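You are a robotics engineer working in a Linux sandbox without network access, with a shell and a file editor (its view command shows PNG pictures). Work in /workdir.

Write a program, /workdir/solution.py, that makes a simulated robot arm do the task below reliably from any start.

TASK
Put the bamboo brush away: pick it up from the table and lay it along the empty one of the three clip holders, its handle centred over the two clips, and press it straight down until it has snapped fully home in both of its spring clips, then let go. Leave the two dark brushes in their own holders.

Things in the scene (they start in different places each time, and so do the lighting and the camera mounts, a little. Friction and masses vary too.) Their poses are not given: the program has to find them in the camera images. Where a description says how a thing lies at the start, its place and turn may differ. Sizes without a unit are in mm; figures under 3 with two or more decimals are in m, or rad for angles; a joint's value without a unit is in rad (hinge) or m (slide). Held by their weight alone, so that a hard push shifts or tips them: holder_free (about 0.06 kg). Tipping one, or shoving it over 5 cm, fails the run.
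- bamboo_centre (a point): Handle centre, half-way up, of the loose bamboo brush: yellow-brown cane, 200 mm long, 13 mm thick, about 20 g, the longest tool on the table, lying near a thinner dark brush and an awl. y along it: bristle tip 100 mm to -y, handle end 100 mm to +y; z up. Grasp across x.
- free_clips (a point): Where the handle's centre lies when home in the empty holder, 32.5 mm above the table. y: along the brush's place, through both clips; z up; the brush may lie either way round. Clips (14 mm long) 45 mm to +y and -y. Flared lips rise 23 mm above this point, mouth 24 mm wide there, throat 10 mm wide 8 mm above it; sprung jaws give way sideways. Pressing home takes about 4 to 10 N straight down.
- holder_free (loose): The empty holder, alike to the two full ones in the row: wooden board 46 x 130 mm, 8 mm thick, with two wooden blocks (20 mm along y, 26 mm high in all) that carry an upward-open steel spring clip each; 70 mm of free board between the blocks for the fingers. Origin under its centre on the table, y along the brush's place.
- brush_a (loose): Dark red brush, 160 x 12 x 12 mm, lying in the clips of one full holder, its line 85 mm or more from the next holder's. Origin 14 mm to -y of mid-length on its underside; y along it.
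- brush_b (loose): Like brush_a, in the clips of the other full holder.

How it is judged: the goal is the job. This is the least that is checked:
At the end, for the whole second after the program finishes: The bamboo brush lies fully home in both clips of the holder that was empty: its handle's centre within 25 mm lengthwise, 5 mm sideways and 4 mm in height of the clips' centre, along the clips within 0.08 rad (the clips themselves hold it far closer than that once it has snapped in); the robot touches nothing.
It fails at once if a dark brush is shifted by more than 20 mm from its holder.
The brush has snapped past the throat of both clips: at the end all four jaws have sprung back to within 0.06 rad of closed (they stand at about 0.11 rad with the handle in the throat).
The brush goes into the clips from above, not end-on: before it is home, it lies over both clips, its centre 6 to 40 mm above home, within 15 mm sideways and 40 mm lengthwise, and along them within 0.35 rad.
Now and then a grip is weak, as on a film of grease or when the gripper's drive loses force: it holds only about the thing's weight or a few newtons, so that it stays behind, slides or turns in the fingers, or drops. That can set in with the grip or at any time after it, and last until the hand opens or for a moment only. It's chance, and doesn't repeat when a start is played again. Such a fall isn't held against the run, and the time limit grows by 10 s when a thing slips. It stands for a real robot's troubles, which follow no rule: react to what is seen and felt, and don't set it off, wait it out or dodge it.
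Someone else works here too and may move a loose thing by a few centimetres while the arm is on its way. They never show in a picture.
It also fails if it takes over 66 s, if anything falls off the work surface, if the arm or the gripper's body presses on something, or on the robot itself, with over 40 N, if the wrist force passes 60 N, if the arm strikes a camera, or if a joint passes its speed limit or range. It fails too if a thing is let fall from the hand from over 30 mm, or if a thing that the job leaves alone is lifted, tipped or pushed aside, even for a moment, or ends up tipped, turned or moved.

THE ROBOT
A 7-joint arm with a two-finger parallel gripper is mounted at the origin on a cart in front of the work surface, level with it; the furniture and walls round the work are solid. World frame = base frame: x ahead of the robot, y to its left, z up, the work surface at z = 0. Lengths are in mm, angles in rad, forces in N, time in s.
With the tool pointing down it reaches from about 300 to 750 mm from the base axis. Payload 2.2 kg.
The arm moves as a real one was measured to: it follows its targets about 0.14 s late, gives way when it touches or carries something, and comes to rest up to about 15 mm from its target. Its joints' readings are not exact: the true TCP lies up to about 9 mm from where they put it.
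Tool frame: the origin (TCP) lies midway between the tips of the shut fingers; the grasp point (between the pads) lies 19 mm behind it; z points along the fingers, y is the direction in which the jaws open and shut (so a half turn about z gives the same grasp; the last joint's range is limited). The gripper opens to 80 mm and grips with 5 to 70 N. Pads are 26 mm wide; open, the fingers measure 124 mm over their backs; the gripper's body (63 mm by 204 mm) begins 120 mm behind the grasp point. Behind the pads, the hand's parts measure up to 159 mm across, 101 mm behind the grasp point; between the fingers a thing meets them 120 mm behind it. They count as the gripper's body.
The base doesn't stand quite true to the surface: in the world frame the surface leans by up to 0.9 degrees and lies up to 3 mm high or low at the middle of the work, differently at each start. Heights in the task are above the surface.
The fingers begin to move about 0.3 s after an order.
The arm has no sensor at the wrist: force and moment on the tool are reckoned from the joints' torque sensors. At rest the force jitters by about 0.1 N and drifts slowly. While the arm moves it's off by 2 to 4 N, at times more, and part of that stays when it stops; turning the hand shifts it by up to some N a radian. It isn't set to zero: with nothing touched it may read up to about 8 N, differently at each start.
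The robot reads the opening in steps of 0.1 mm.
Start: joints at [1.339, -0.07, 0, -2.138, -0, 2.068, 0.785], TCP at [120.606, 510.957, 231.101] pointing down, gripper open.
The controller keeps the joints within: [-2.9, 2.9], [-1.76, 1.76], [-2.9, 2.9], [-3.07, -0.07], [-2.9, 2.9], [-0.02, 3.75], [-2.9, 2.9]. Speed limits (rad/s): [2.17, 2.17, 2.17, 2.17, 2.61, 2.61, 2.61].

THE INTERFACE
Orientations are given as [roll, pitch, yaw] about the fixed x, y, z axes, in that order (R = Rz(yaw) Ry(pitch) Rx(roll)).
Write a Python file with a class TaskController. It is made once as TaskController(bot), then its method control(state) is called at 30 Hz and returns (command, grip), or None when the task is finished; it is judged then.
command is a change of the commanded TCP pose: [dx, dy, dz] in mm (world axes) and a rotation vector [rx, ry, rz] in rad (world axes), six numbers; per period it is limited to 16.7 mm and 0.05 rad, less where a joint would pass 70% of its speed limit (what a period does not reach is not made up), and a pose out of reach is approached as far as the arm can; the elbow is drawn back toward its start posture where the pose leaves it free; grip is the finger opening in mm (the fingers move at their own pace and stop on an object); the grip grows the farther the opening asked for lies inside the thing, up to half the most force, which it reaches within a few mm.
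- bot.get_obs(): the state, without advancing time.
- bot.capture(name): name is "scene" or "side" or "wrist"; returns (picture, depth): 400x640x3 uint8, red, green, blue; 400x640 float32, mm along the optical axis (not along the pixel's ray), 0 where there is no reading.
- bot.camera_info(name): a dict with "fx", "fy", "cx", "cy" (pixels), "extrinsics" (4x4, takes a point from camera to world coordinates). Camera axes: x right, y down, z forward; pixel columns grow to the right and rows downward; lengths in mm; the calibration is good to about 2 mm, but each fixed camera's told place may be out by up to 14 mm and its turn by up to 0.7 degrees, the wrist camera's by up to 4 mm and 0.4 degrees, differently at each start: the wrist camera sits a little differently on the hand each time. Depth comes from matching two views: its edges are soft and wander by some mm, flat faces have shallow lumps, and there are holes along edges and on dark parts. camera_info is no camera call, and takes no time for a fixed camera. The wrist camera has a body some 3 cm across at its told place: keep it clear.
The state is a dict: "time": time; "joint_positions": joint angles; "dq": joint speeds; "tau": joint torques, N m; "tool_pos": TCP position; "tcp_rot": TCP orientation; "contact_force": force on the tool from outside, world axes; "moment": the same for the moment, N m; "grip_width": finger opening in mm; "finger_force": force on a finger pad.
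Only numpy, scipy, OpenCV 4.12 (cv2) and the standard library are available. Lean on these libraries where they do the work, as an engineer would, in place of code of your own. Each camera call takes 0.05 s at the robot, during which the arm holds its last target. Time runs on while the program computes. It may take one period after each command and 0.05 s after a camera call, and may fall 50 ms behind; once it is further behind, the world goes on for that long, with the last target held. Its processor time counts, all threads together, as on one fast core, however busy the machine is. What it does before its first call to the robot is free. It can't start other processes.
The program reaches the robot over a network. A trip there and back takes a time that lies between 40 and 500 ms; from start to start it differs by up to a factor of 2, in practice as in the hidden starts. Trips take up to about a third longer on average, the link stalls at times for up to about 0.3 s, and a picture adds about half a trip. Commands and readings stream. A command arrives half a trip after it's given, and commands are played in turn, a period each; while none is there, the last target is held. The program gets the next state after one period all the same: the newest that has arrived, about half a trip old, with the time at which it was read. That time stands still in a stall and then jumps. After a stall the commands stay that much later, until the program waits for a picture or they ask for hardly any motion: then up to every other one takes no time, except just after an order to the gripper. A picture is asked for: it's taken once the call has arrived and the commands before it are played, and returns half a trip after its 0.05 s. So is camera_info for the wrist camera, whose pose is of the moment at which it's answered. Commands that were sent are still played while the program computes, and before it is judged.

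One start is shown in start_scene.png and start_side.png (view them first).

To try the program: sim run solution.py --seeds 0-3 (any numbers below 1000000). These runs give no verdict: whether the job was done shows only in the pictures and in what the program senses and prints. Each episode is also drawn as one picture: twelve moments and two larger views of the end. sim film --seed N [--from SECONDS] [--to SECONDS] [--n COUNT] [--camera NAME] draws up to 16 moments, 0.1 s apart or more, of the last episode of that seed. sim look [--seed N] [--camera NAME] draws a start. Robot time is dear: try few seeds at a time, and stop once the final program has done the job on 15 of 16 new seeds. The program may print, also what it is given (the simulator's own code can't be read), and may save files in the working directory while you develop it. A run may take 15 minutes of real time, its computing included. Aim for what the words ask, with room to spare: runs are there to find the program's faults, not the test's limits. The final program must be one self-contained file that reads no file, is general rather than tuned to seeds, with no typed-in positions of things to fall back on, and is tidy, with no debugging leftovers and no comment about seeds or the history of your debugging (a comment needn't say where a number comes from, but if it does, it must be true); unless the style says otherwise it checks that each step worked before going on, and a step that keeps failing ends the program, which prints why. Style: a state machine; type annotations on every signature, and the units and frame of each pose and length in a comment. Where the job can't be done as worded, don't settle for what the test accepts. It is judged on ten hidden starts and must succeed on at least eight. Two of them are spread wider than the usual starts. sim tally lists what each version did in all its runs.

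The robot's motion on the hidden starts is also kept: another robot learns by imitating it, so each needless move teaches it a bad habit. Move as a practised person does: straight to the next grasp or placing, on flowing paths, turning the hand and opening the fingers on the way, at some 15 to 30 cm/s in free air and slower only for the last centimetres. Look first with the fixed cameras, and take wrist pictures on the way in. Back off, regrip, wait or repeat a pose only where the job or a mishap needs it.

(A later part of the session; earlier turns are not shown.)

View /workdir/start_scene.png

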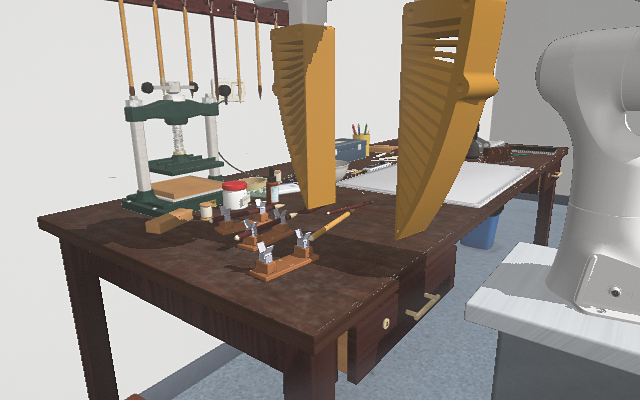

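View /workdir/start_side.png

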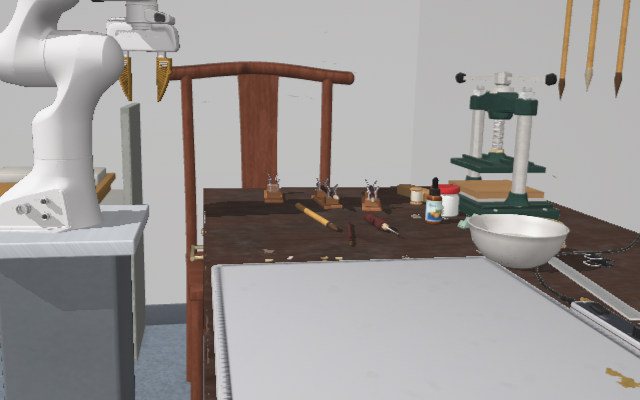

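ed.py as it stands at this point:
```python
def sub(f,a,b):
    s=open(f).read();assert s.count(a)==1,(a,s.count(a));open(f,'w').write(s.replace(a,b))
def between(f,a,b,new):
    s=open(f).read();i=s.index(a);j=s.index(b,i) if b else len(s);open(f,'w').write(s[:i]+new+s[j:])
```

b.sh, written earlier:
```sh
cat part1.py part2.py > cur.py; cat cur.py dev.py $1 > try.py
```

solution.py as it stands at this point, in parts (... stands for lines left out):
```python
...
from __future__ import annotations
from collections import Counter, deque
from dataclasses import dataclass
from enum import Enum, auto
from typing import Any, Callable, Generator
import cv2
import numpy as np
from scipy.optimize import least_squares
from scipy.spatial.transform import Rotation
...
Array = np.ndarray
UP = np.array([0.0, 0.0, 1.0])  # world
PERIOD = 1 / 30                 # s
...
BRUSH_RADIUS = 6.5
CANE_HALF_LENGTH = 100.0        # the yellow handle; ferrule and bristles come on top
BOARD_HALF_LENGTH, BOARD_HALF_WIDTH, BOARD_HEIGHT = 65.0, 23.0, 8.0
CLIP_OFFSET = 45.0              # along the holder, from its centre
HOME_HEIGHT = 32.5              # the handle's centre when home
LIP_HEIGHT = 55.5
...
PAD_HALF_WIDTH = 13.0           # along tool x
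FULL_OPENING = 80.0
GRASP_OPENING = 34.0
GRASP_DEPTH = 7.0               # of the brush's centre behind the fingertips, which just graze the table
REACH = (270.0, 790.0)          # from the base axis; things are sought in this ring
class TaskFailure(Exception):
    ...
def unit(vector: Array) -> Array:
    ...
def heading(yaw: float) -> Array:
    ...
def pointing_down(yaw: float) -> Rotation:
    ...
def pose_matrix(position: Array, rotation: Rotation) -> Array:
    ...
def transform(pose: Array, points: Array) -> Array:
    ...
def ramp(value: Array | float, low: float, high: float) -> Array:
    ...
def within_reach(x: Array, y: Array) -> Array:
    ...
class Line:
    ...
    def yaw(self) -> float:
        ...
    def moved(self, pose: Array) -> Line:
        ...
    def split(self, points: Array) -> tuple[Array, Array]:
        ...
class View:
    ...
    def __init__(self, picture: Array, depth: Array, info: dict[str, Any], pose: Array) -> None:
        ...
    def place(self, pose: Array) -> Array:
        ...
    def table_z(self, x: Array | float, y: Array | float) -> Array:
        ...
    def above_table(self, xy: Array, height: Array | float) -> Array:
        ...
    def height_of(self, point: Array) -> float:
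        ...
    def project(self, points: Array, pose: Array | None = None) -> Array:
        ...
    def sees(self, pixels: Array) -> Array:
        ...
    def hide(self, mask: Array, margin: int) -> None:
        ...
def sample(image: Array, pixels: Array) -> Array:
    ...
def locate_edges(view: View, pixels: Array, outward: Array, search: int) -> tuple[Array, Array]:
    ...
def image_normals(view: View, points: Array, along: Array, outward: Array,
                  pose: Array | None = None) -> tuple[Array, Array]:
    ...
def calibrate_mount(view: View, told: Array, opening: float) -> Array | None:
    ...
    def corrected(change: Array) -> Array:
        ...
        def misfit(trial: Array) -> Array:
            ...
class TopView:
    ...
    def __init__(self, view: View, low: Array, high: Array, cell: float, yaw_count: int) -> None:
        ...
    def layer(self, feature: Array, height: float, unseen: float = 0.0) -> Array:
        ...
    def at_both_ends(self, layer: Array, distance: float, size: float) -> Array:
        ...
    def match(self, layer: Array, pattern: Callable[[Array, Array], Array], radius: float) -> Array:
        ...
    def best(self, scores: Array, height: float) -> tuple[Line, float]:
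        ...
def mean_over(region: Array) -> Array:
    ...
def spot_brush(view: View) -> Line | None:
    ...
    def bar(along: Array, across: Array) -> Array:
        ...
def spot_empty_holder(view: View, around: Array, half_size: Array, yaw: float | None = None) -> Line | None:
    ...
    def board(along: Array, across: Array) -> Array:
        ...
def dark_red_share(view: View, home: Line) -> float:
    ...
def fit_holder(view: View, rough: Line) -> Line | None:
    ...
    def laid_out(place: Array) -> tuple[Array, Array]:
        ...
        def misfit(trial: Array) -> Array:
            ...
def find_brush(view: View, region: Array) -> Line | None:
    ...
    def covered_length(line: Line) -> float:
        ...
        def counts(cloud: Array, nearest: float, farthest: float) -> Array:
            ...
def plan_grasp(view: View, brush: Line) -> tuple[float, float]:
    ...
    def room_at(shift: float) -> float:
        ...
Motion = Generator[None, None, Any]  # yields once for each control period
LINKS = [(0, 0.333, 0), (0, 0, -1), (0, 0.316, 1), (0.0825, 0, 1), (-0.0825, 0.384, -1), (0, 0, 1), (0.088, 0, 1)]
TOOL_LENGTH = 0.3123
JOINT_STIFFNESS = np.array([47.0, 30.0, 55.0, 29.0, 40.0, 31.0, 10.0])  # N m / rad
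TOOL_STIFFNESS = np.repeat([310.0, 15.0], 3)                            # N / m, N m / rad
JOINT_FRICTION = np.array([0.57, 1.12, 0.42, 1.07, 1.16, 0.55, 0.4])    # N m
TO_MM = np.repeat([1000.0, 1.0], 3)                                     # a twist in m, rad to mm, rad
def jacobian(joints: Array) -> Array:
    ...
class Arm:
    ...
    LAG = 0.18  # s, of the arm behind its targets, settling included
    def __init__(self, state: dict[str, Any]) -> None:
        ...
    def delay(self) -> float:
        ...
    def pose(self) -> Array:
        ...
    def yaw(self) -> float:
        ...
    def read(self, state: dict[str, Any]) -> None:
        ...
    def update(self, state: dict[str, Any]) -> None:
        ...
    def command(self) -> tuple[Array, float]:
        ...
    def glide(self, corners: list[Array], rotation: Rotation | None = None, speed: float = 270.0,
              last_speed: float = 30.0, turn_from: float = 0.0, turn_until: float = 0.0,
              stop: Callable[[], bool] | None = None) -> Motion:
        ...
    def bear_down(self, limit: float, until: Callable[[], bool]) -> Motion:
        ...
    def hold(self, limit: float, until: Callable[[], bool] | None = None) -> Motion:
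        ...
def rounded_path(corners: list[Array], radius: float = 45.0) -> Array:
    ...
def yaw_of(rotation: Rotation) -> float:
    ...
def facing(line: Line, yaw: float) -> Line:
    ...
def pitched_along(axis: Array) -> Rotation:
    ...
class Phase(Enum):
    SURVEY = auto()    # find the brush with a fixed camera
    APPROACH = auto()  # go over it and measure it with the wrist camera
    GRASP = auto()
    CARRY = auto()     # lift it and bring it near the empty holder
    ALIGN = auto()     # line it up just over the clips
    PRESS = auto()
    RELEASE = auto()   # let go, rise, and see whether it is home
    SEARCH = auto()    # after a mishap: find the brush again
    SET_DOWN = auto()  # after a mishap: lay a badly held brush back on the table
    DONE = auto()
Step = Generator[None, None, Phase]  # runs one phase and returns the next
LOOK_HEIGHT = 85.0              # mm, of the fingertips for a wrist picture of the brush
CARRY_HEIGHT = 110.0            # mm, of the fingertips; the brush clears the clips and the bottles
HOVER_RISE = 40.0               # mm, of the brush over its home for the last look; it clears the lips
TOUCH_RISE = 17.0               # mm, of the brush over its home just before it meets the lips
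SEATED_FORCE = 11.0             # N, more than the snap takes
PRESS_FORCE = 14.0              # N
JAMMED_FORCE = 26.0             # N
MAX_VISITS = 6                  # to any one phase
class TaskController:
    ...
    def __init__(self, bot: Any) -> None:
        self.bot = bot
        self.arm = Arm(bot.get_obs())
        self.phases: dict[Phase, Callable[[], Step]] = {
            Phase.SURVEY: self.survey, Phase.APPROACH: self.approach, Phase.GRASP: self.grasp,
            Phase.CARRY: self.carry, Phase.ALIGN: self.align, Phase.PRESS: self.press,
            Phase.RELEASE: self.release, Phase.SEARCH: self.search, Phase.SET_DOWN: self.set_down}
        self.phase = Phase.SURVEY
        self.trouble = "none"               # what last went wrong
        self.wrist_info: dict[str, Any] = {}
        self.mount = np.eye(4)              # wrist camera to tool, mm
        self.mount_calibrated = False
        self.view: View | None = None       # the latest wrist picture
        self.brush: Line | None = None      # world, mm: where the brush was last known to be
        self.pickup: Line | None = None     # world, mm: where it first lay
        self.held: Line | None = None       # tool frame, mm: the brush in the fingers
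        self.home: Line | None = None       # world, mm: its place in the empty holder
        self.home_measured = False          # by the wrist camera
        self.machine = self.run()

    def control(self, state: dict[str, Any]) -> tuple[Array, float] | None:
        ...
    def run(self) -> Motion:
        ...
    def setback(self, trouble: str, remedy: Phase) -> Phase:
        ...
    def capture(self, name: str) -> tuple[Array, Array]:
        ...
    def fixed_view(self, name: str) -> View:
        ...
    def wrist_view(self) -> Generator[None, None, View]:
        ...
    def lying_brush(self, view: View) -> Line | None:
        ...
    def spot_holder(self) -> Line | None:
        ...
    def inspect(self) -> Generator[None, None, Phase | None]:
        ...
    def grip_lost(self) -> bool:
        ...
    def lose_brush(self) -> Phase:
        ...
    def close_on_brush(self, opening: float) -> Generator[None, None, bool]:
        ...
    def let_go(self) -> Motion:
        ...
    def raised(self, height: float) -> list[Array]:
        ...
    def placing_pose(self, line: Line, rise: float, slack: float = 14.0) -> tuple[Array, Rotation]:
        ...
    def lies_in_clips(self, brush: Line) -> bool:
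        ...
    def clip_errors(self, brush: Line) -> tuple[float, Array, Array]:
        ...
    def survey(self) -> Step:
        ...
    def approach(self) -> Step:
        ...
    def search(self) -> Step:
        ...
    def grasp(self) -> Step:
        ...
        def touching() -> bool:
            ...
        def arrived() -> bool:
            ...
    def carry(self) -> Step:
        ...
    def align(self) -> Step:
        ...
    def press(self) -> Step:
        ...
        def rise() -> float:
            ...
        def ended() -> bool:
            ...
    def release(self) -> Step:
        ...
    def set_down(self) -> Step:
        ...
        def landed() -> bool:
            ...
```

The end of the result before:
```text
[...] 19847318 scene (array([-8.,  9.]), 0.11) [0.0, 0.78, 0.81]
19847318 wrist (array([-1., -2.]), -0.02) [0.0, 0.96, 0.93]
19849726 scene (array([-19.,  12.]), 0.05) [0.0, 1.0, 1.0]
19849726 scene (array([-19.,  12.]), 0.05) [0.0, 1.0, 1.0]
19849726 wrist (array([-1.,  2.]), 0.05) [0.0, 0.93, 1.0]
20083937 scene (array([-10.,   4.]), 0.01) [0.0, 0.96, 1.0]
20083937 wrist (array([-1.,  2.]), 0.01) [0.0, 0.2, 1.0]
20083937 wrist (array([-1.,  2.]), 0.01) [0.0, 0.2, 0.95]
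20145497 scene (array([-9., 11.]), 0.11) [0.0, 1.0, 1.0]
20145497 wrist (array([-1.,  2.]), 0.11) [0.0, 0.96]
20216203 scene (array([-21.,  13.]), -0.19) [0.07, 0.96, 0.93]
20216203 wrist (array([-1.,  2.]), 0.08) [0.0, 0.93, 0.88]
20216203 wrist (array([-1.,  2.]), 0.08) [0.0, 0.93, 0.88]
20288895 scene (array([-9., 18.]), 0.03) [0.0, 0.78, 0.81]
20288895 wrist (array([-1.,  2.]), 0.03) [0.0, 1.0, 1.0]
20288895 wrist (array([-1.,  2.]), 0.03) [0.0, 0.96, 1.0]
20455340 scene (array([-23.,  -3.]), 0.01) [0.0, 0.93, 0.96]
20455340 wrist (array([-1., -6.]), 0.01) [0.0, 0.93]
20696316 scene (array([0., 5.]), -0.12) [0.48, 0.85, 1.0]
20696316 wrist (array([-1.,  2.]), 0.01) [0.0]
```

```bash
cd /workdir && cat > hF.py <<'E'

def HOOK(s, st, r):
    if s.phase.name == 'CARRY' and not getattr(s, 'inj', 0):
        s.inj = 1
    return r
_al = _Base.align
def _align(s):
    if not getattr(s, 'inj2', 0):
        s.inj2 = 1
        s.home = Line(s.home.centre + [22., -24., 0], heading(s.home.yaw + 0.15)); print('INJ shift')
    return (yield from _al(s))
_Base.align = _align
E
cat > hG.py <<'E'

_lh = _Base.list_holders
def _list(s, cam):
    _lh(s, cam)
    s.holders.rotate(1); s.home = s.holders[0]; print('INJ wrong pick', [h.centre.round() for h in s.holders])
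_Base.list_holders = _list
E
cat cur.py dev.py hF.py > tryF.py; cat cur.py dev.py hG.py > tryG.py
sim run tryF.py --seeds 16 | cut -c1-220; sim run tryG.py --seeds 17 | cut -c1-220
```

```text
seed 16: ran (21.57 s, 0.47 s of it while the program computed)
  peaks (forces smoothed over 0.04 s; joint_speed as a share of its limit): {'wrist_N': 15.57, 'joint_speed': 0.35}; upsets: ['bamboo was moved 20 mm at 3.7 s']
  printed:
    0.0 SURVEY w80.5 f0 | brush [ 484.  -128.     6.5] 1.047 0.000
    1.0 APPROACH w80.5 f0
    4.6 GRASP w80.0 f0 | brush [ 499.6 -144.7   13. ] 1.074 -0.009 | b room -1 fit [] found []
    8.0 CARRY w10.9 f18 | home [688.  188.   20.1] 1.571 0.000 | held [-0.   0.  -6.4] 0.000 0.000
    INJ shift
    10.7 ALIGN w10.7 f35 | home [721.4 148.7  38.2] 1.671 0.000 | held [-4.2 -0.  -6.5] 0.000 0.002 | b room -1 fit [] found []
    13.1 s: the holder is not under the brush; going to ALIGN.
    14.7 s: the holder is not under the brush; going to ALIGN.
    15.0 PRESS w10.7 f35 | home [698.2 172.5  38.7] 1.526 -0.013 | held [-4.6 -0.  -6.6] -0.000 0.003 | b room -1 fit [] found []
    17.6 RELEASE w10.7 f35
    20.0 s: the brush is home: -0.7 mm lengthwise; at the clips within 0.7 mm sideways and 0.4 mm in height.
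    19.3 DONE w34.0 f0 | brush [696.7 172.1  38.5] 1.529 -0.010 | home [696.5 172.8  38.2] 1.520 -0.013 | b room -1 fit [] found []
    /workdir/d/r_20829851.pk mount True [3.6  0.61 2.01]
seed 16 drawn, picture: /workdir/pics/film_39_16.png
1 run
seed 17: ran (19.47 s, 0.29 s of it while the program computed)
  peaks (forces smoothed over 0.04 s; joint_speed as a share of its limit): {'wrist_N': 18.22, 'joint_speed': 0.43}
  printed:
    0.0 SURVEY w80.5 f0 | brush [424.  -68.    6.5] 1.833 0.000
    0.7 APPROACH w80.5 f0
    4.0 GRASP w80.0 f0 | brush [441.7 -72.6   7.8] 1.877 0.002 | b room -1 fit [] found []
    INJ wrong pick [array([676., 144.,  37.]), array([384., 220.,  37.]), array([568., 140.,  37.])]
    7.0 CARRY w10.7 f35 | home [676.  144.   37.5] 1.702 0.000 | held [-0.   0.  -6.1] 0.000 0.000
    9.9 s: no empty holder is in clear view; going to CARRY.
    12.0 ALIGN w10.7 f35 | home [378.  203.9  36.8] 1.526 0.008 | held [ 1.7 -0.  -6.3] 0.000 -0.004 | b room -1 fit [] found []
    13.9 PRESS w10.7 f35 | home [377.6 205.4  37.2] 1.521 0.011 | held [ 1.7  0.  -6.5] -0.000 0.000 | b room -1 fit [] found []
    16.1 RELEASE w10.7 f35
    18.1 s: the brush is home: +1.0 mm lengthwise; at the clips within 0.6 mm sideways and 0.3 mm in height.
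    17.6 DONE w34.0 f0 | brush [377.1 205.7  37.4] 1.523 0.009 | home [377.1 204.6  37.2] 1.511 0.011 | b room -1 fit [] found []
    /workdir/d/r_20880494.pk mount True [-0.65  0.94  2.82]
seed 17 drawn, picture: /workdir/pics/film_40_17.png
1 run
```

```bash
cd /workdir && cat lib.py | head -40; python3 - <<'E'
from lib import *
o=load('20829851')
for st,g,q,off,gr,ph in o['log']:
    if 12.5<st['time']<15.4: print(round(st['time'],2),ph,np.round(st['tool_pos'],1),g.round(1),off.round(1))
for i,p in enumerate(o['pics']):
    if p[0]=='wrist' and p[4] in('ALIGN','CARRY'):
        v=wview(o,i);v.hide((v.depth>0)&(v.height>61.5),4)
        print(i,p[2]['time'],np.round(p[2]['tool_pos'],1),fit_holder(v,Line(np.array([698,172,38.]),heading(1.53))))
E
```

View /workdir/pics/film_39_16.png

```text
import pickle,numpy as np,cv2
from cur import *
np.set_printoptions(precision=2,suppress=True,linewidth=220)
def load(n): return pickle.load(open('d/r_%s.pk'%n,'rb'))
def wview(o,i):
    n,(im,d),st,_,ph=o['pics'][i];T=pose_matrix(st['tool_pos'],Rotation.from_euler('xyz',st['tcp_rot']))
    v=View(im,d,o['info'],T@o['mount'])
    x,y,z=cv2.split(cv2.transform(v.cloud,np.linalg.inv(T)[:3]))
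    v.hide((abs(x)<19)&(z<2)&(abs(y)>st['grip_width']/2-4)&(d>0),5);v.T=T
    return v
def dump(n,a,b,k=3):
    for i,(st,g,q,off,grip,ph) in enumerate(load(n)['log']):
        if a<=st['time']<=b and i%k==0:
            r=(Rotation.from_euler('xyz',st['tcp_rot'])*Rotation.from_quat(q).inv()).as_rotvec()*1000
            print('%.2f'%st['time'],ph[:5],g.round(1),(st['tool_pos']-g).round(1),r.round(),'off',off[:3].round(1),'F',st['contact_force'].round(1),'%.0f %.1f %.1f'%(grip,st['grip_width'],st['finger_force']))
13.14 ALIGN [717.2 151.8  70.4] [719.7 154.4  71.7] [-3.1  2.  -3.3  0. ]
13.18 ALIGN [717.2 151.8  70.5] [718.3 155.9  71.7] [-3.3  1.9 -3.4  0. ]
13.22 ALIGN [717.2 151.8  70.5] [716.6 157.9  71.7] [-3.5  1.8 -3.5  0. ]
13.25 ALIGN [717.2 151.8  70.5] [714.4 160.3  71.7] [-3.7  1.7 -3.5  0. ]
13.28 ALIGN [717.2 151.8  70.5] [712.4 162.5  71.7] [-3.9  1.6 -3.6  0. ]
13.32 ALIGN [717.2 151.8  70.5] [710.7 164.5  71.8] [-4.1  1.5 -3.7  0. ]
13.35 ALIGN [717.2 151.8  70.5] [709.1 166.3  71.8] [-4.2  1.4 -3.7  0. ]
13.38 ALIGN [717.2 151.8  70.5] [707.7 167.9  71.8] [-4.4  1.4 -3.8 -0. ]
13.42 ALIGN [717.2 151.8  70.5] [706.4 169.4  71.8] [-4.5  1.3 -3.8 -0. ]
13.45 ALIGN [717.2 151.8  70.5] [705.2 170.7  71.8] [-4.6  1.3 -3.9 -0. ]
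13.48 ALIGN [717.2 151.8  70.5] [704.2 171.8  71.8] [-4.7  1.2 -3.9 -0. ]
13.52 ALIGN [717.2 151.8  70.5] [703.3 172.9  71.8] [-4.8  1.1 -4.  -0. ]
13.55 ALIGN [717.2 151.8  70.4] [702.4 173.8  71.8] [-4.9  1.1 -4.  -0. ]
13.58 ALIGN [717.2 151.8  70.5] [701.7 174.7  71.8] [-5.   1.1 -4.  -0. ]
13.62 ALIGN [717.3 151.9  70.5] [701.  175.5  71.8] [-5.1  1.  -4.1 -0. ]
13.65 ALIGN [717.5 152.2  70.5] [700.4 176.2  71.8] [-5.2  1.  -4.1 -0. ]
13.68 ALIGN [717.5 152.7  70.6] [699.8 176.8  71.8] [-5.2  1.  -4.1 -0. ]
13.72 ALIGN [717.5 153.4  70.6] [699.3 177.3  71.8] [-5.2  1.  -4.1 -0. ]
13.74 ALIGN [717.5 154.1  70.6] [699.3 177.4  71.8] [-5.2  1.1 -4.2 -0. ]
13.78 ALIGN [717.3 155.5  70.7] [699.3 177.4  71.8] [-5.2  1.1 -4.2 -0. ]
13.82 ALIGN [717.  157.   70.7] [699.3 177.4  71.8] [-5.2  1.1 -4.2 -0. ]
13.85 ALIGN [716.6 158.8  70.6] [699.3 177.4  71.8] [-5.2  1.1 -4.2 -0. ]
13.88 ALIGN [716.2 160.9  70.6] [699.3 177.4  71.8] [-5.2  1.1 -4.2 -0. ]
13.92 ALIGN [715.7 163.2  70.5] [699.3 177.4  71.8] [-5.2  1.1 -4.2 -0. ]
13.95 ALIGN [715.1 165.8  70.3] [699.3 177.4  71.8] [-5.2  1.1 -4.2 -0. ]
13.98 ALIGN [714.4 168.3  70.1] [699.3 177.4  71.8] [-5.2  1.1 -4.2 -0. ]
14.02 ALIGN [713.7 170.7  69.9] [699.1 176.8  71.8] [-5.2  1.1 -4.2 -0. ]
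14.72 ALIGN [707.6 178.5  70.2] [699.  176.   71.7] [-4.6  1.2 -4.3 -0. ]
14.75 ALIGN [707.6 178.4  70.2] [698.9 175.6  71.7] [-4.   1.3 -4.4 -0. ]
14.78 ALIGN [707.6 178.4  70.1] [698.9 175.6  71.7] [-3.5  1.4 -4.5 -0. ]
14.82 ALIGN [707.6 178.5  70.1] [698.9 175.6  71.7] [-3.5  1.4 -4.5 -0. ]
14.85 ALIGN [707.6 178.4  70.1] [698.9 175.6  71.7] [-3.5  1.4 -4.5 -0. ]
14.88 ALIGN [707.6 178.4  70.1] [698.9 175.6  71.7] [-3.5  1.4 -4.5 -0. ]
14.92 ALIGN [707.6 178.4  70.1] [698.9 175.6  71.7] [-3.5  1.4 -4.5 -0. ]
14.95 ALIGN [707.6 178.4  70.1] [698.9 175.6  71.7] [-3.5  1.4 -4.5 -0. ]
14.98 ALIGN [707.6 178.4  70.1] [698.9 175.6  71.7] [-3.5  1.4 -4.5 -0. ]
15.02 PRESS [707.6 178.4  70.1] [698.9 175.7  71.1] [-3.5  1.4 -4.5 -0. ]
3 11.3333 [711.5 132.9 111.5] Line(centre=array([699.45, 172.62,  38.21]), axis=array([ 0.05,  1.  , -0.01]))
4 13.1167 [717.2 151.8  70.5] Line(centre=array([699.03, 173.01,  38.35]), axis=array([ 0.05,  1.  , -0.01]))
5 14.6833 [707.6 178.5  70.2] Line(centre=array([698.74, 171.14,  38.37]), axis=array([ 0.05,  1.  , -0.01]))
6 15.6833 [706.  175.   70.5] Line(centre=array([698.2 , 172.52,  38.71]), axis=array([ 0.04,  1.  , -0.01]))
```

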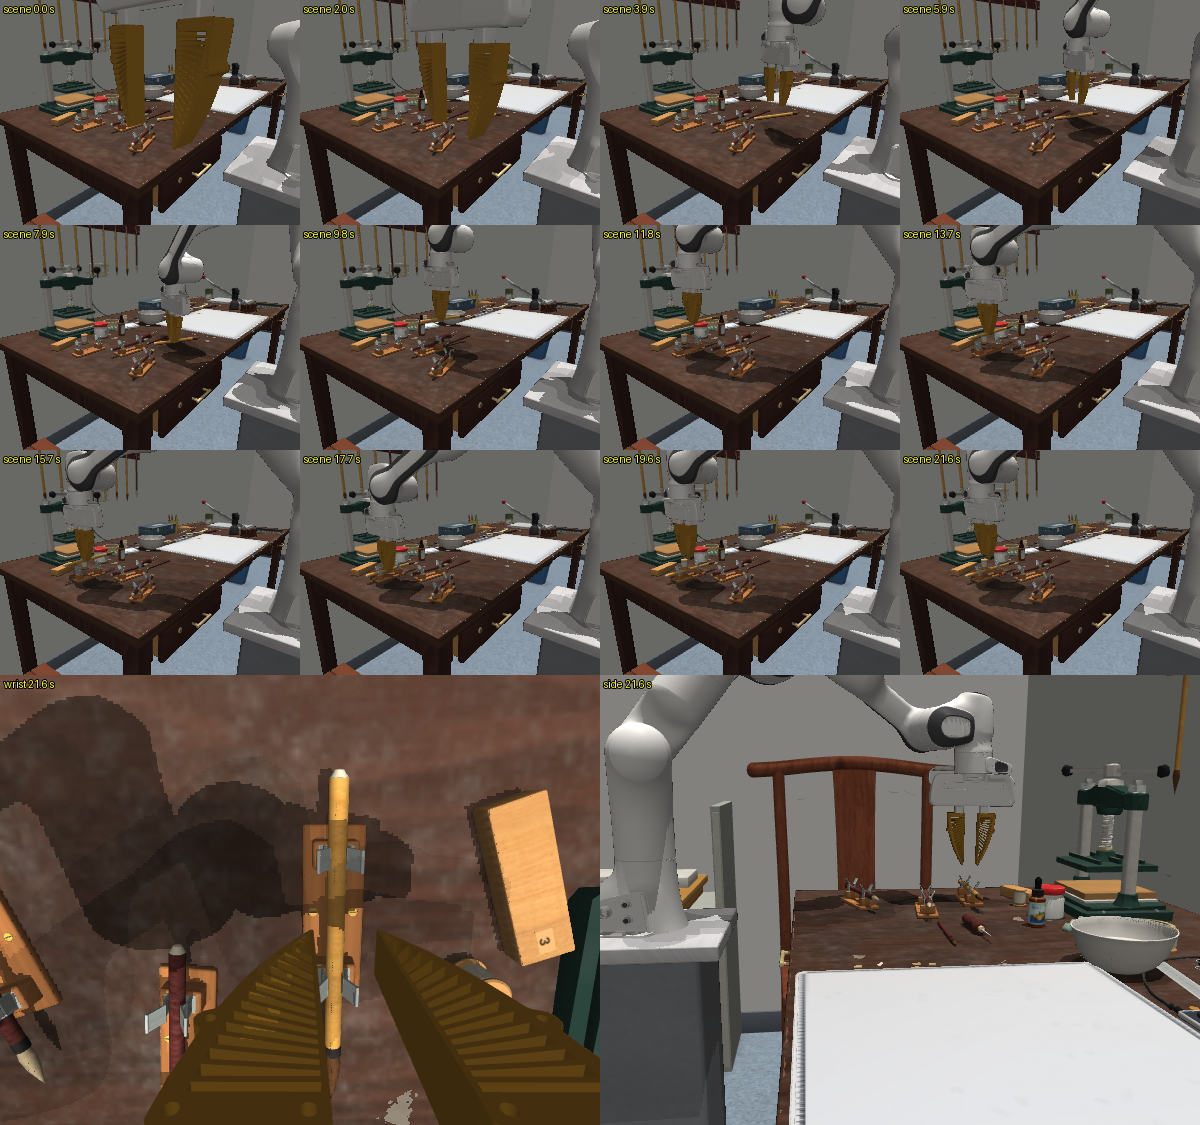

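```bash
cd /workdir && python3 - <<'E'
from lib import *
dump('20829851',14.9,18,2)
E
```

```text
14.95 ALIGN [698.9 175.6  71.7] [ 8.6  2.9 -1.6] [ 0.  1. 15.] off [-3.5  1.4 -4.5] F [0.9 0.6 0.6] 0 10.7 35.0
15.02 PRESS [698.9 175.7  71.1] [ 8.7  2.7 -1. ] [ 0.  2. 15.] off [-3.5  1.4 -4.5] F [1.  0.7 0.5] 0 10.7 35.0
15.75 PRESS [698.7 176.3  69.2] [ 7.3 -1.3  1.3] [-2.  1. 12.] off [-2.5  1.3 -4.6] F [1.3 0.1 0.4] 0 10.7 35.0
15.81 PRESS [698.6 176.6  67.2] [ 7.4 -1.6  3.3] [-2.  1. 11.] off [-1.7  1.2 -4.6] F [1.2 0.1 0.3] 0 10.7 35.0
15.88 PRESS [698.5 176.7  65.2] [ 7.4 -1.7  5.2] [-2.  1. 10.] off [-1.   1.2 -4.7] F [1.  0.1 0.5] 0 10.7 35.0
15.95 PRESS [698.5 176.8  63.2] [ 7.5 -1.8  7.2] [-2.  1.  9.] off [-0.4  1.1 -4.8] F [ 1.1 -0.2  0.5] 0 10.7 35.0
16.02 PRESS [698.4 176.9  61.2] [ 7.5 -1.9  9.2] [-2.  1.  8.] off [ 0.2  1.  -4.8] F [ 1.1 -0.2  0.4] 0 10.7 35.0
16.08 PRESS [698.4 176.9  59.2] [ 7.5 -1.9 11.2] [-2.  1.  7.] off [ 0.6  1.  -4.9] F [ 1.1 -0.2  0.4] 0 10.7 35.0
16.15 PRESS [698.4 177.   57.2] [ 7.5 -2.  13.1] [-2.  1.  7.] off [ 1.   0.9 -4.9] F [ 1.3 -0.1  0.6] 0 10.7 35.0
16.22 PRESS [698.4 177.   55.2] [ 7.5 -2.  14.8] [-2.  1.  7.] off [ 1.3  0.9 -5. ] F [1.9 0.1 1.1] 0 10.7 35.0
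16.28 PRESS [698.4 177.   53.2] [ 7.3 -1.9 16. ] [-2.  0.  7.] off [ 1.6  0.9 -5.1] F [ 2.  -0.3  1. ] 0 10.7 35.0
16.35 PRESS [698.4 177.   51.2] [ 6.7 -1.6 16.5] [-2. -0.  6.] off [ 1.9  0.8 -5.3] F [ 2.5 -0.4  0.5] 0 10.7 35.0
16.42 PRESS [698.4 177.   49.2] [ 5.9 -1.3 16.6] [-2. -0.  6.] off [ 2.2  0.8 -5.4] F [ 3.  -0.3  0.2] 0 10.7 35.0
16.48 PRESS [698.4 177.   47.2] [ 4.8 -0.9 16.5] [-2.  0.  6.] off [ 2.4  0.7 -5.5] F [1.7 0.8 0.5] 0 10.7 35.0
16.55 PRESS [698.4 177.   45.2] [ 3.7 -0.5 16.4] [-2.  1.  6.] off [ 2.6  0.7 -5.5] F [ 2.8 -0.   0.7] 0 10.7 35.0
16.62 PRESS [698.4 177.   43.2] [ 2.5 -0.3 16.3] [-3.  2.  6.] off [ 2.6  0.7 -5.6] F [ 1.1 -0.3  1.5] 0 10.7 35.0
16.68 PRESS [698.4 177.   41.2] [ 1.5 -0.2 16.3] [-3.  3.  6.] off [ 2.6  0.8 -5.6] F [ 2.6 -0.2  0.7] 0 10.7 35.0
16.75 PRESS [698.4 177.   39.2] [ 0.7 -0.2 16.6] [-3.  3.  6.] off [ 2.5  0.8 -5.6] F [0.7 0.5 1.4] 0 10.7 35.0
16.82 PRESS [698.4 177.   37.2] [ 0.  -0.3 17. ] [-3.  3.  5.] off [ 2.4  0.8 -5.6] F [ 1.3 -0.6  2.7] 0 10.7 35.0
16.88 PRESS [698.4 177.   35.2] [-0.5 -0.4 17.8] [-3.  3.  5.] off [ 2.2  0.7 -5.6] F [ 1.2 -2.1  2.8] 0 10.7 35.0
16.95 PRESS [698.4 177.   33.2] [-1.1 -0.5 18.2] [-3.  3.  4.] off [ 2.1  0.7 -5.5] F [ 2.  -0.9  1.6] 0 10.7 35.0
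17.02 PRESS [698.4 177.   32.1] [-1.5 -0.6 18. ] [-2.  3.  3.] off [ 1.9  0.6 -5.5] F [ 1.6 -0.2  1.2] 0 10.7 35.0
17.08 PRESS [698.4 177.   32.1] [-1.7 -0.6 16.8] [-2.  2.  3.] off [ 1.8  0.6 -5.4] F [2.  1.  3.4] 0 10.7 35.0
17.15 PRESS [698.4 177.   32.1] [-1.6 -0.6 16.4] [-2.  1.  3.] off [ 1.8  0.6 -5.4] F [1.7 0.8 4.2] 0 10.7 35.0
17.22 PRESS [698.4 177.   32.1] [-1.6 -0.6 16. ] [-2.  0.  2.] off [ 1.8  0.6 -5.4] F [1.3 0.4 6.2] 0 10.7 35.0
17.28 PRESS [698.4 177.   32.1] [-1.6 -0.6 15.3] [-2. -0.  2.] off [ 1.8  0.6 -5.4] F [0.4 0.7 8.6] 0 10.7 35.0
17.35 PRESS [698.4 177.   32.1] [-1.5 -0.5 14.6] [-1. -1.  2.] off [ 1.8  0.6 -5.4] F [-0.1  1.1  8.7] 0 10.7 35.0
17.42 PRESS [698.4 177.   32.1] [-1.7 -0.5 12.8] [-2.  0.  2.] off [ 1.8  0.6 -5.4] F [ 2.7 -0.   6.7] 0 10.7 35.0
17.48 PRESS [698.4 177.   32.1] [-2.  -0.5  8.7] [-2.  1.  2.] off [ 1.8  0.6 -5.4] F [2.2 0.4 7.2] 0 10.7 35.0
17.55 PRESS [698.4 177.   32.1] [-2.2 -0.6  3.4] [-2.  3.  2.] off [ 1.8  0.6 -5.4] F [ 2.1 -0.1  5.3] 0 10.7 35.0
17.61 RELEA [698.4 177.   32.1] [-2.9 -0.9 -1.4] [-3.  5.  1.] off [ 1.8  0.6 -5.4] F [-3.2 -0.5 32.1] 34 10.7 35.0
17.68 RELEA [697.6 176.8  31.3] [-1.8 -0.6 -0.7] [-3.  5.  1.] off [ 1.8  0.6 -5.4] F [ 1.  -0.7  8.9] 34 10.7 35.0
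17.75 RELEA [696.8 176.5  30.4] [-1.  -0.3  0.1] [-3.  5.  1.] off [ 1.8  0.6 -5.4] F [ 0.9 -0.4 10.3] 34 10.7 35.0
17.82 RELEA [695.9 176.3  29.6] [-0.1 -0.1  0.9] [-3.  5.  1.] off [ 1.8  0.6 -5.4] F [ 0.5 -0.5 11.7] 34 10.7 35.0
17.88 RELEA [695.5 176.1  29.2] [0.2 0.  1.3] [-3.  5.  1.] off [ 1.8  0.6 -5.4] F [ 0.3 -0.7 13. ] 34 10.7 35.0
17.95 RELEA [695.5 176.1  29.2] [0.2 0.  1.3] [-3.  5.  1.] off [ 1.8  0.6 -5.4] F [-0.  -0.8 14.2] 34 10.7 35.0
```

```bash
cd /workdir && python3 - <<'E'
from ed import *
sub('part2.py','''        self.phase = Phase.SURVEY
        self.trouble = "none"               # what last went wrong
        self.wrist_info: dict[str, Any] = {}
        self.mount = np.eye(4)              # wrist camera to tool, mm
        self.mount_calibrated = False
        self.view: View | None = None       # the latest wrist picture
        self.brush: Line | None = None      # world, mm: where the brush was last known to be
        self.pickup: Line | None = None     # world, mm: where it first lay
        self.held: Line | None = None       # tool frame, mm: the brush in the fingers
        self.holders: deque[Line] = deque()  # world, mm: as a fixed camera sees them
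        self.look_height = CARRY_HEIGHT     # mm, of the fingertips for the first picture of the holder
        self.home: Line | None = None       # world, mm: its place in the empty holder
        self.home_measured = False          # by the wrist camera
''','''        self.phase = Phase.SURVEY
        self.trouble = "none"                # what last went wrong
        self.wrist_info: dict[str, Any] = {}
        self.mount = np.eye(4)               # wrist camera to tool, mm
        self.mount_calibrated = False
        self.view: View | None = None        # the latest wrist picture
        self.brush: Line | None = None       # world, mm: where the brush was last known to be
        self.pickup: Line | None = None      # world, mm: where it first lay
        self.held: Line | None = None        # tool frame, mm: the brush in the fingers
        self.home: Line | None = None        # world, mm: its place in the empty holder
        self.home_measured = False           # by the wrist camera
        self.holders: deque[Line] = deque()  # world, mm: as a fixed camera sees them
        self.look_height = CARRY_HEIGHT      # mm, of the fingertips for the first picture of the holder
''')
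E
sh b.sh; cp cur.py solution.py; awk 'length>120' solution.py; grep -nE 'dbg|seed|spot_holder\b|spot_empty|dark_red_share|open\(' solution.py; python3 -m pyflakes solution.py 2>&1 | head
python3 - <<'E'
import ast
t=ast.parse(open('/workdir/solution.py').read())
for n in ast.walk(t):
    if isinstance(n,ast.FunctionDef):
        if n.returns is None or any(a.annotation is None and a.arg!='self' for a in n.args.args): print('unannotated',n.name)
E
sim run solution.py --seeds 200-207
```

```text
seed 200: ran (17.69 s, 0.33 s of it while the program computed)
  peaks (forces smoothed over 0.04 s; joint_speed as a share of its limit): {'wrist_N': 19.57, 'joint_speed': 0.32}
  printed:
    16.2 s: the brush is home: -0.3 mm lengthwise; at the clips within 1.0 mm sideways and 0.3 mm in height.
seed 201: ran (17.12 s, 0.21 s of it while the program computed)
  peaks (forces smoothed over 0.04 s; joint_speed as a share of its limit): {'wrist_N': 17.85, 'joint_speed': 0.3}
  printed:
    15.7 s: the brush is home: -0.0 mm lengthwise; at the clips within 1.0 mm sideways and 0.3 mm in height.
seed 202: ran (16.92 s, 0.42 s of it while the program computed)
  peaks (forces smoothed over 0.04 s; joint_speed as a share of its limit): {'wrist_N': 17.58, 'joint_speed': 0.32}
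  printed:
    15.5 s: the brush is home: -0.5 mm lengthwise; at the clips within 1.0 mm sideways and 0.1 mm in height.
seed 203: ran (19.06 s, 0.42 s of it while the program computed)
  peaks (forces smoothed over 0.04 s; joint_speed as a share of its limit): {'wrist_N': 16.26, 'joint_speed': 0.37}; upsets: ['bamboo was moved 23 mm at 4.4 s']
  printed:
    17.6 s: the brush is home: -0.7 mm lengthwise; at the clips within 0.8 mm sideways and 0.3 mm in height.
seed 204: ran (19.15 s, 0.33 s of it while the program computed)
  peaks (forces smoothed over 0.04 s; joint_speed as a share of its limit): {'wrist_N': 17.32, 'joint_speed': 0.42}
  printed:
    17.6 s: the brush is home: -0.9 mm lengthwise; at the clips within 1.4 mm sideways and 0.3 mm in height.
seed 205: ran (19.54 s, 0.13 s of it while the program computed)
  peaks (forces smoothed over 0.04 s; joint_speed as a share of its limit): {'wrist_N': 16.25, 'joint_speed': 0.35}; upsets: ['bamboo was moved 21 mm at 4.2 s']
  printed:
    18.1 s: the brush is home: -0.7 mm lengthwise; at the clips within 0.6 mm sideways and 0.3 mm in height.
seed 206: ran (16.97 s, 0.45 s of it while the program computed)
  peaks (forces smoothed over 0.04 s; joint_speed as a share of its limit): {'wrist_N': 16.02, 'joint_speed': 0.37}; upsets: ['bamboo was moved 22 mm at 4.0 s']
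  printed:
    15.5 s: the brush is home: -1.1 mm lengthwise; at the clips within 0.9 mm sideways and 0.4 mm in height.
seed 207: ran (18.37 s, 0.14 s of it while the program computed)
  peaks (forces smoothed over 0.04 s; joint_speed as a share of its limit): {'wrist_N': 17.34, 'joint_speed': 0.4}; upsets: ['bamboo was moved 16 mm at 3.6 s']
  printed:
    16.9 s: the brush is home: -0.7 mm lengthwise; at the clips within 1.9 mm sideways and 0.2 mm in height.
seed 200 drawn, picture: /workdir/pics/film_48_200.png
seed 201 drawn, picture: /workdir/pics/film_48_201.png
seed 202 drawn, picture: /workdir/pics/film_48_202.png
seed 203 drawn, picture: /workdir/pics/film_48_203.png
seed 204 drawn, picture: /workdir/pics/film_48_204.png
seed 205 drawn, picture: /workdir/pics/film_48_205.png
seed 206 drawn, picture: /workdir/pics/film_48_206.png
seed 207 drawn, picture: /workdir/pics/film_48_207.png
8 run
```

```bash
cd /workdir && sim run solution.py --seeds 208-215
```

```text
seed 208: ran (18.03 s, 0.18 s of it while the program computed)
  peaks (forces smoothed over 0.04 s; joint_speed as a share of its limit): {'wrist_N': 17.79, 'joint_speed': 0.39}
  printed:
    16.5 s: the brush is home: +0.2 mm lengthwise; at the clips within 1.3 mm sideways and 0.5 mm in height.
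seed 209: ran (16.0 s, 0.2 s of it while the program computed)
  peaks (forces smoothed over 0.04 s; joint_speed as a share of its limit): {'wrist_N': 17.07, 'joint_speed': 0.41}
  printed:
    14.6 s: the brush is home: -0.1 mm lengthwise; at the clips within 1.1 mm sideways and 0.4 mm in height.
seed 210: ran (19.52 s, 0.32 s of it while the program computed)
  peaks (forces smoothed over 0.04 s; joint_speed as a share of its limit): {'wrist_N': 16.45, 'joint_speed': 0.39}; upsets: ['bamboo was moved 23 mm at 4.4 s']
  printed:
    18.0 s: the brush is home: -1.6 mm lengthwise; at the clips within 1.0 mm sideways and 0.3 mm in height.
seed 211: ran (17.55 s, 0.45 s of it while the program computed)
  peaks (forces smoothed over 0.04 s; joint_speed as a share of its limit): {'wrist_N': 18.16, 'joint_speed': 0.38}; upsets: ['bamboo was moved 22 mm at 3.9 s']
  printed:
    16.1 s: the brush is home: -0.9 mm lengthwise; at the clips within 0.9 mm sideways and 0.3 mm in height.
seed 212: ran (17.96 s, 0.12 s of it while the program computed)
  peaks (forces smoothed over 0.04 s; joint_speed as a share of its limit): {'wrist_N': 16.75, 'joint_speed': 0.32}
  printed:
    16.4 s: the brush is home: -1.2 mm lengthwise; at the clips within 0.4 mm sideways and 0.3 mm in height.
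seed 213: ran (16.66 s, 0.5 s of it while the program computed)
  peaks (forces smoothed over 0.04 s; joint_speed as a share of its limit): {'wrist_N': 17.8, 'joint_speed': 0.44}
  printed:
    15.2 s: the brush is home: -0.4 mm lengthwise; at the clips within 1.1 mm sideways and 0.3 mm in height.
seed 214: ran (16.67 s, 0.22 s of it while the program computed)
  peaks (forces smoothed over 0.04 s; joint_speed as a share of its limit): {'wrist_N': 15.52, 'joint_speed': 0.34}; upsets: ['bamboo was moved 24 mm at 3.3 s']
  printed:
    15.3 s: the brush is home: -1.2 mm lengthwise; at the clips within 1.0 mm sideways and 0.2 mm in height.
seed 215: ran (17.31 s, 0.3 s of it while the program computed)
  peaks (forces smoothed over 0.04 s; joint_speed as a share of its limit): {'wrist_N': 16.16, 'joint_speed': 0.34}; upsets: ['bamboo was moved 25 mm at 3.6 s']
  printed:
    15.9 s: the brush is home: -1.7 mm lengthwise; at the clips within 1.9 mm sideways and 0.2 mm in height.
seed 208 drawn, picture: /workdir/pics/film_56_208.png
seed 209 drawn, picture: /workdir/pics/film_56_209.png
seed 210 drawn, picture: /workdir/pics/film_56_210.png
seed 211 drawn, picture: /workdir/pics/film_56_211.png
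seed 212 drawn, picture: /workdir/pics/film_56_212.png
seed 213 drawn, picture: /workdir/pics/film_56_213.png
seed 214 drawn, picture: /workdir/pics/film_56_214.png
seed 215 drawn, picture: /workdir/pics/film_56_215.png
8 run
```

```bash
cd /workdir && python3 - <<'E'
import cv2,glob,numpy as np
t=[]
for s in range(200,216):
    im=cv2.imread(glob.glob(f'pics/film_*_{s}.png')[0]); c=cv2.resize(im[675:,:600],(440,330))
    cv2.putText(c,str(s),(380,22),0,.7,(255,255,255),2); t.append(c)
cv2.imwrite('a.png',np.vstack([np.hstack(t[i:i+4]) for i in range(0,16,4)]))
E
sim tally | tail -4; cmp cur.py solution.py && echo same
```

View /workdir/a.png

```text
version 14, try.py: 1 runs, on seeds 100; peak wrist force 17 N, highest fall 0 mm, largest shift of a thing to be left alone 0 mm
version 15, tryF.py: 1 runs, on seeds 16; peak wrist force 16 N, highest fall 0 mm, largest shift of a thing to be left alone 0 mm
version 16, tryG.py: 1 runs, on seeds 17; peak wrist force 18 N, highest fall 0 mm, largest shift of a thing to be left alone 0 mm
version 17, solution.py as it stands: 16 runs, on seeds 200-215; peak wrist force 20 N, highest fall 0 mm, largest shift of a thing to be left alone 1 mm
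same
```

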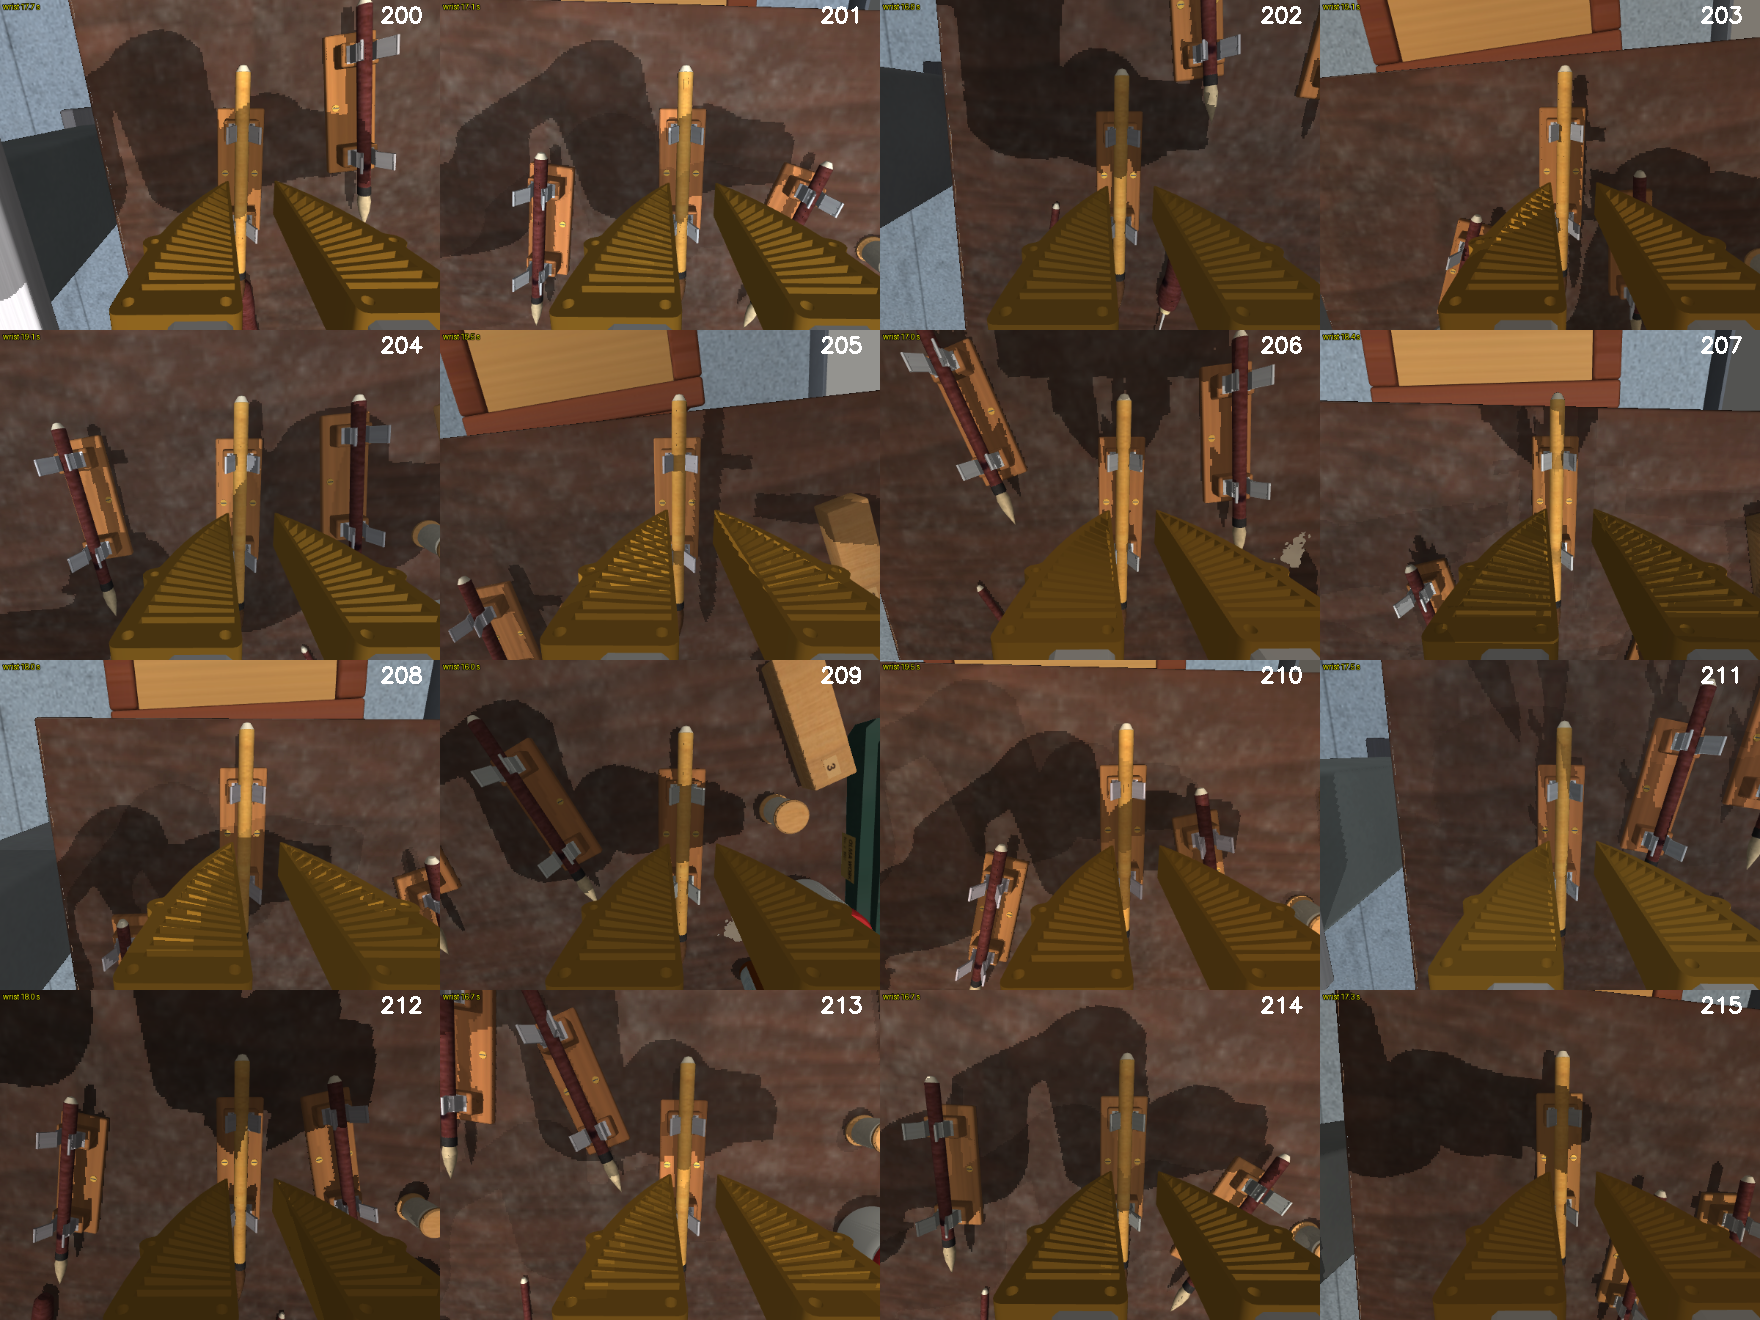

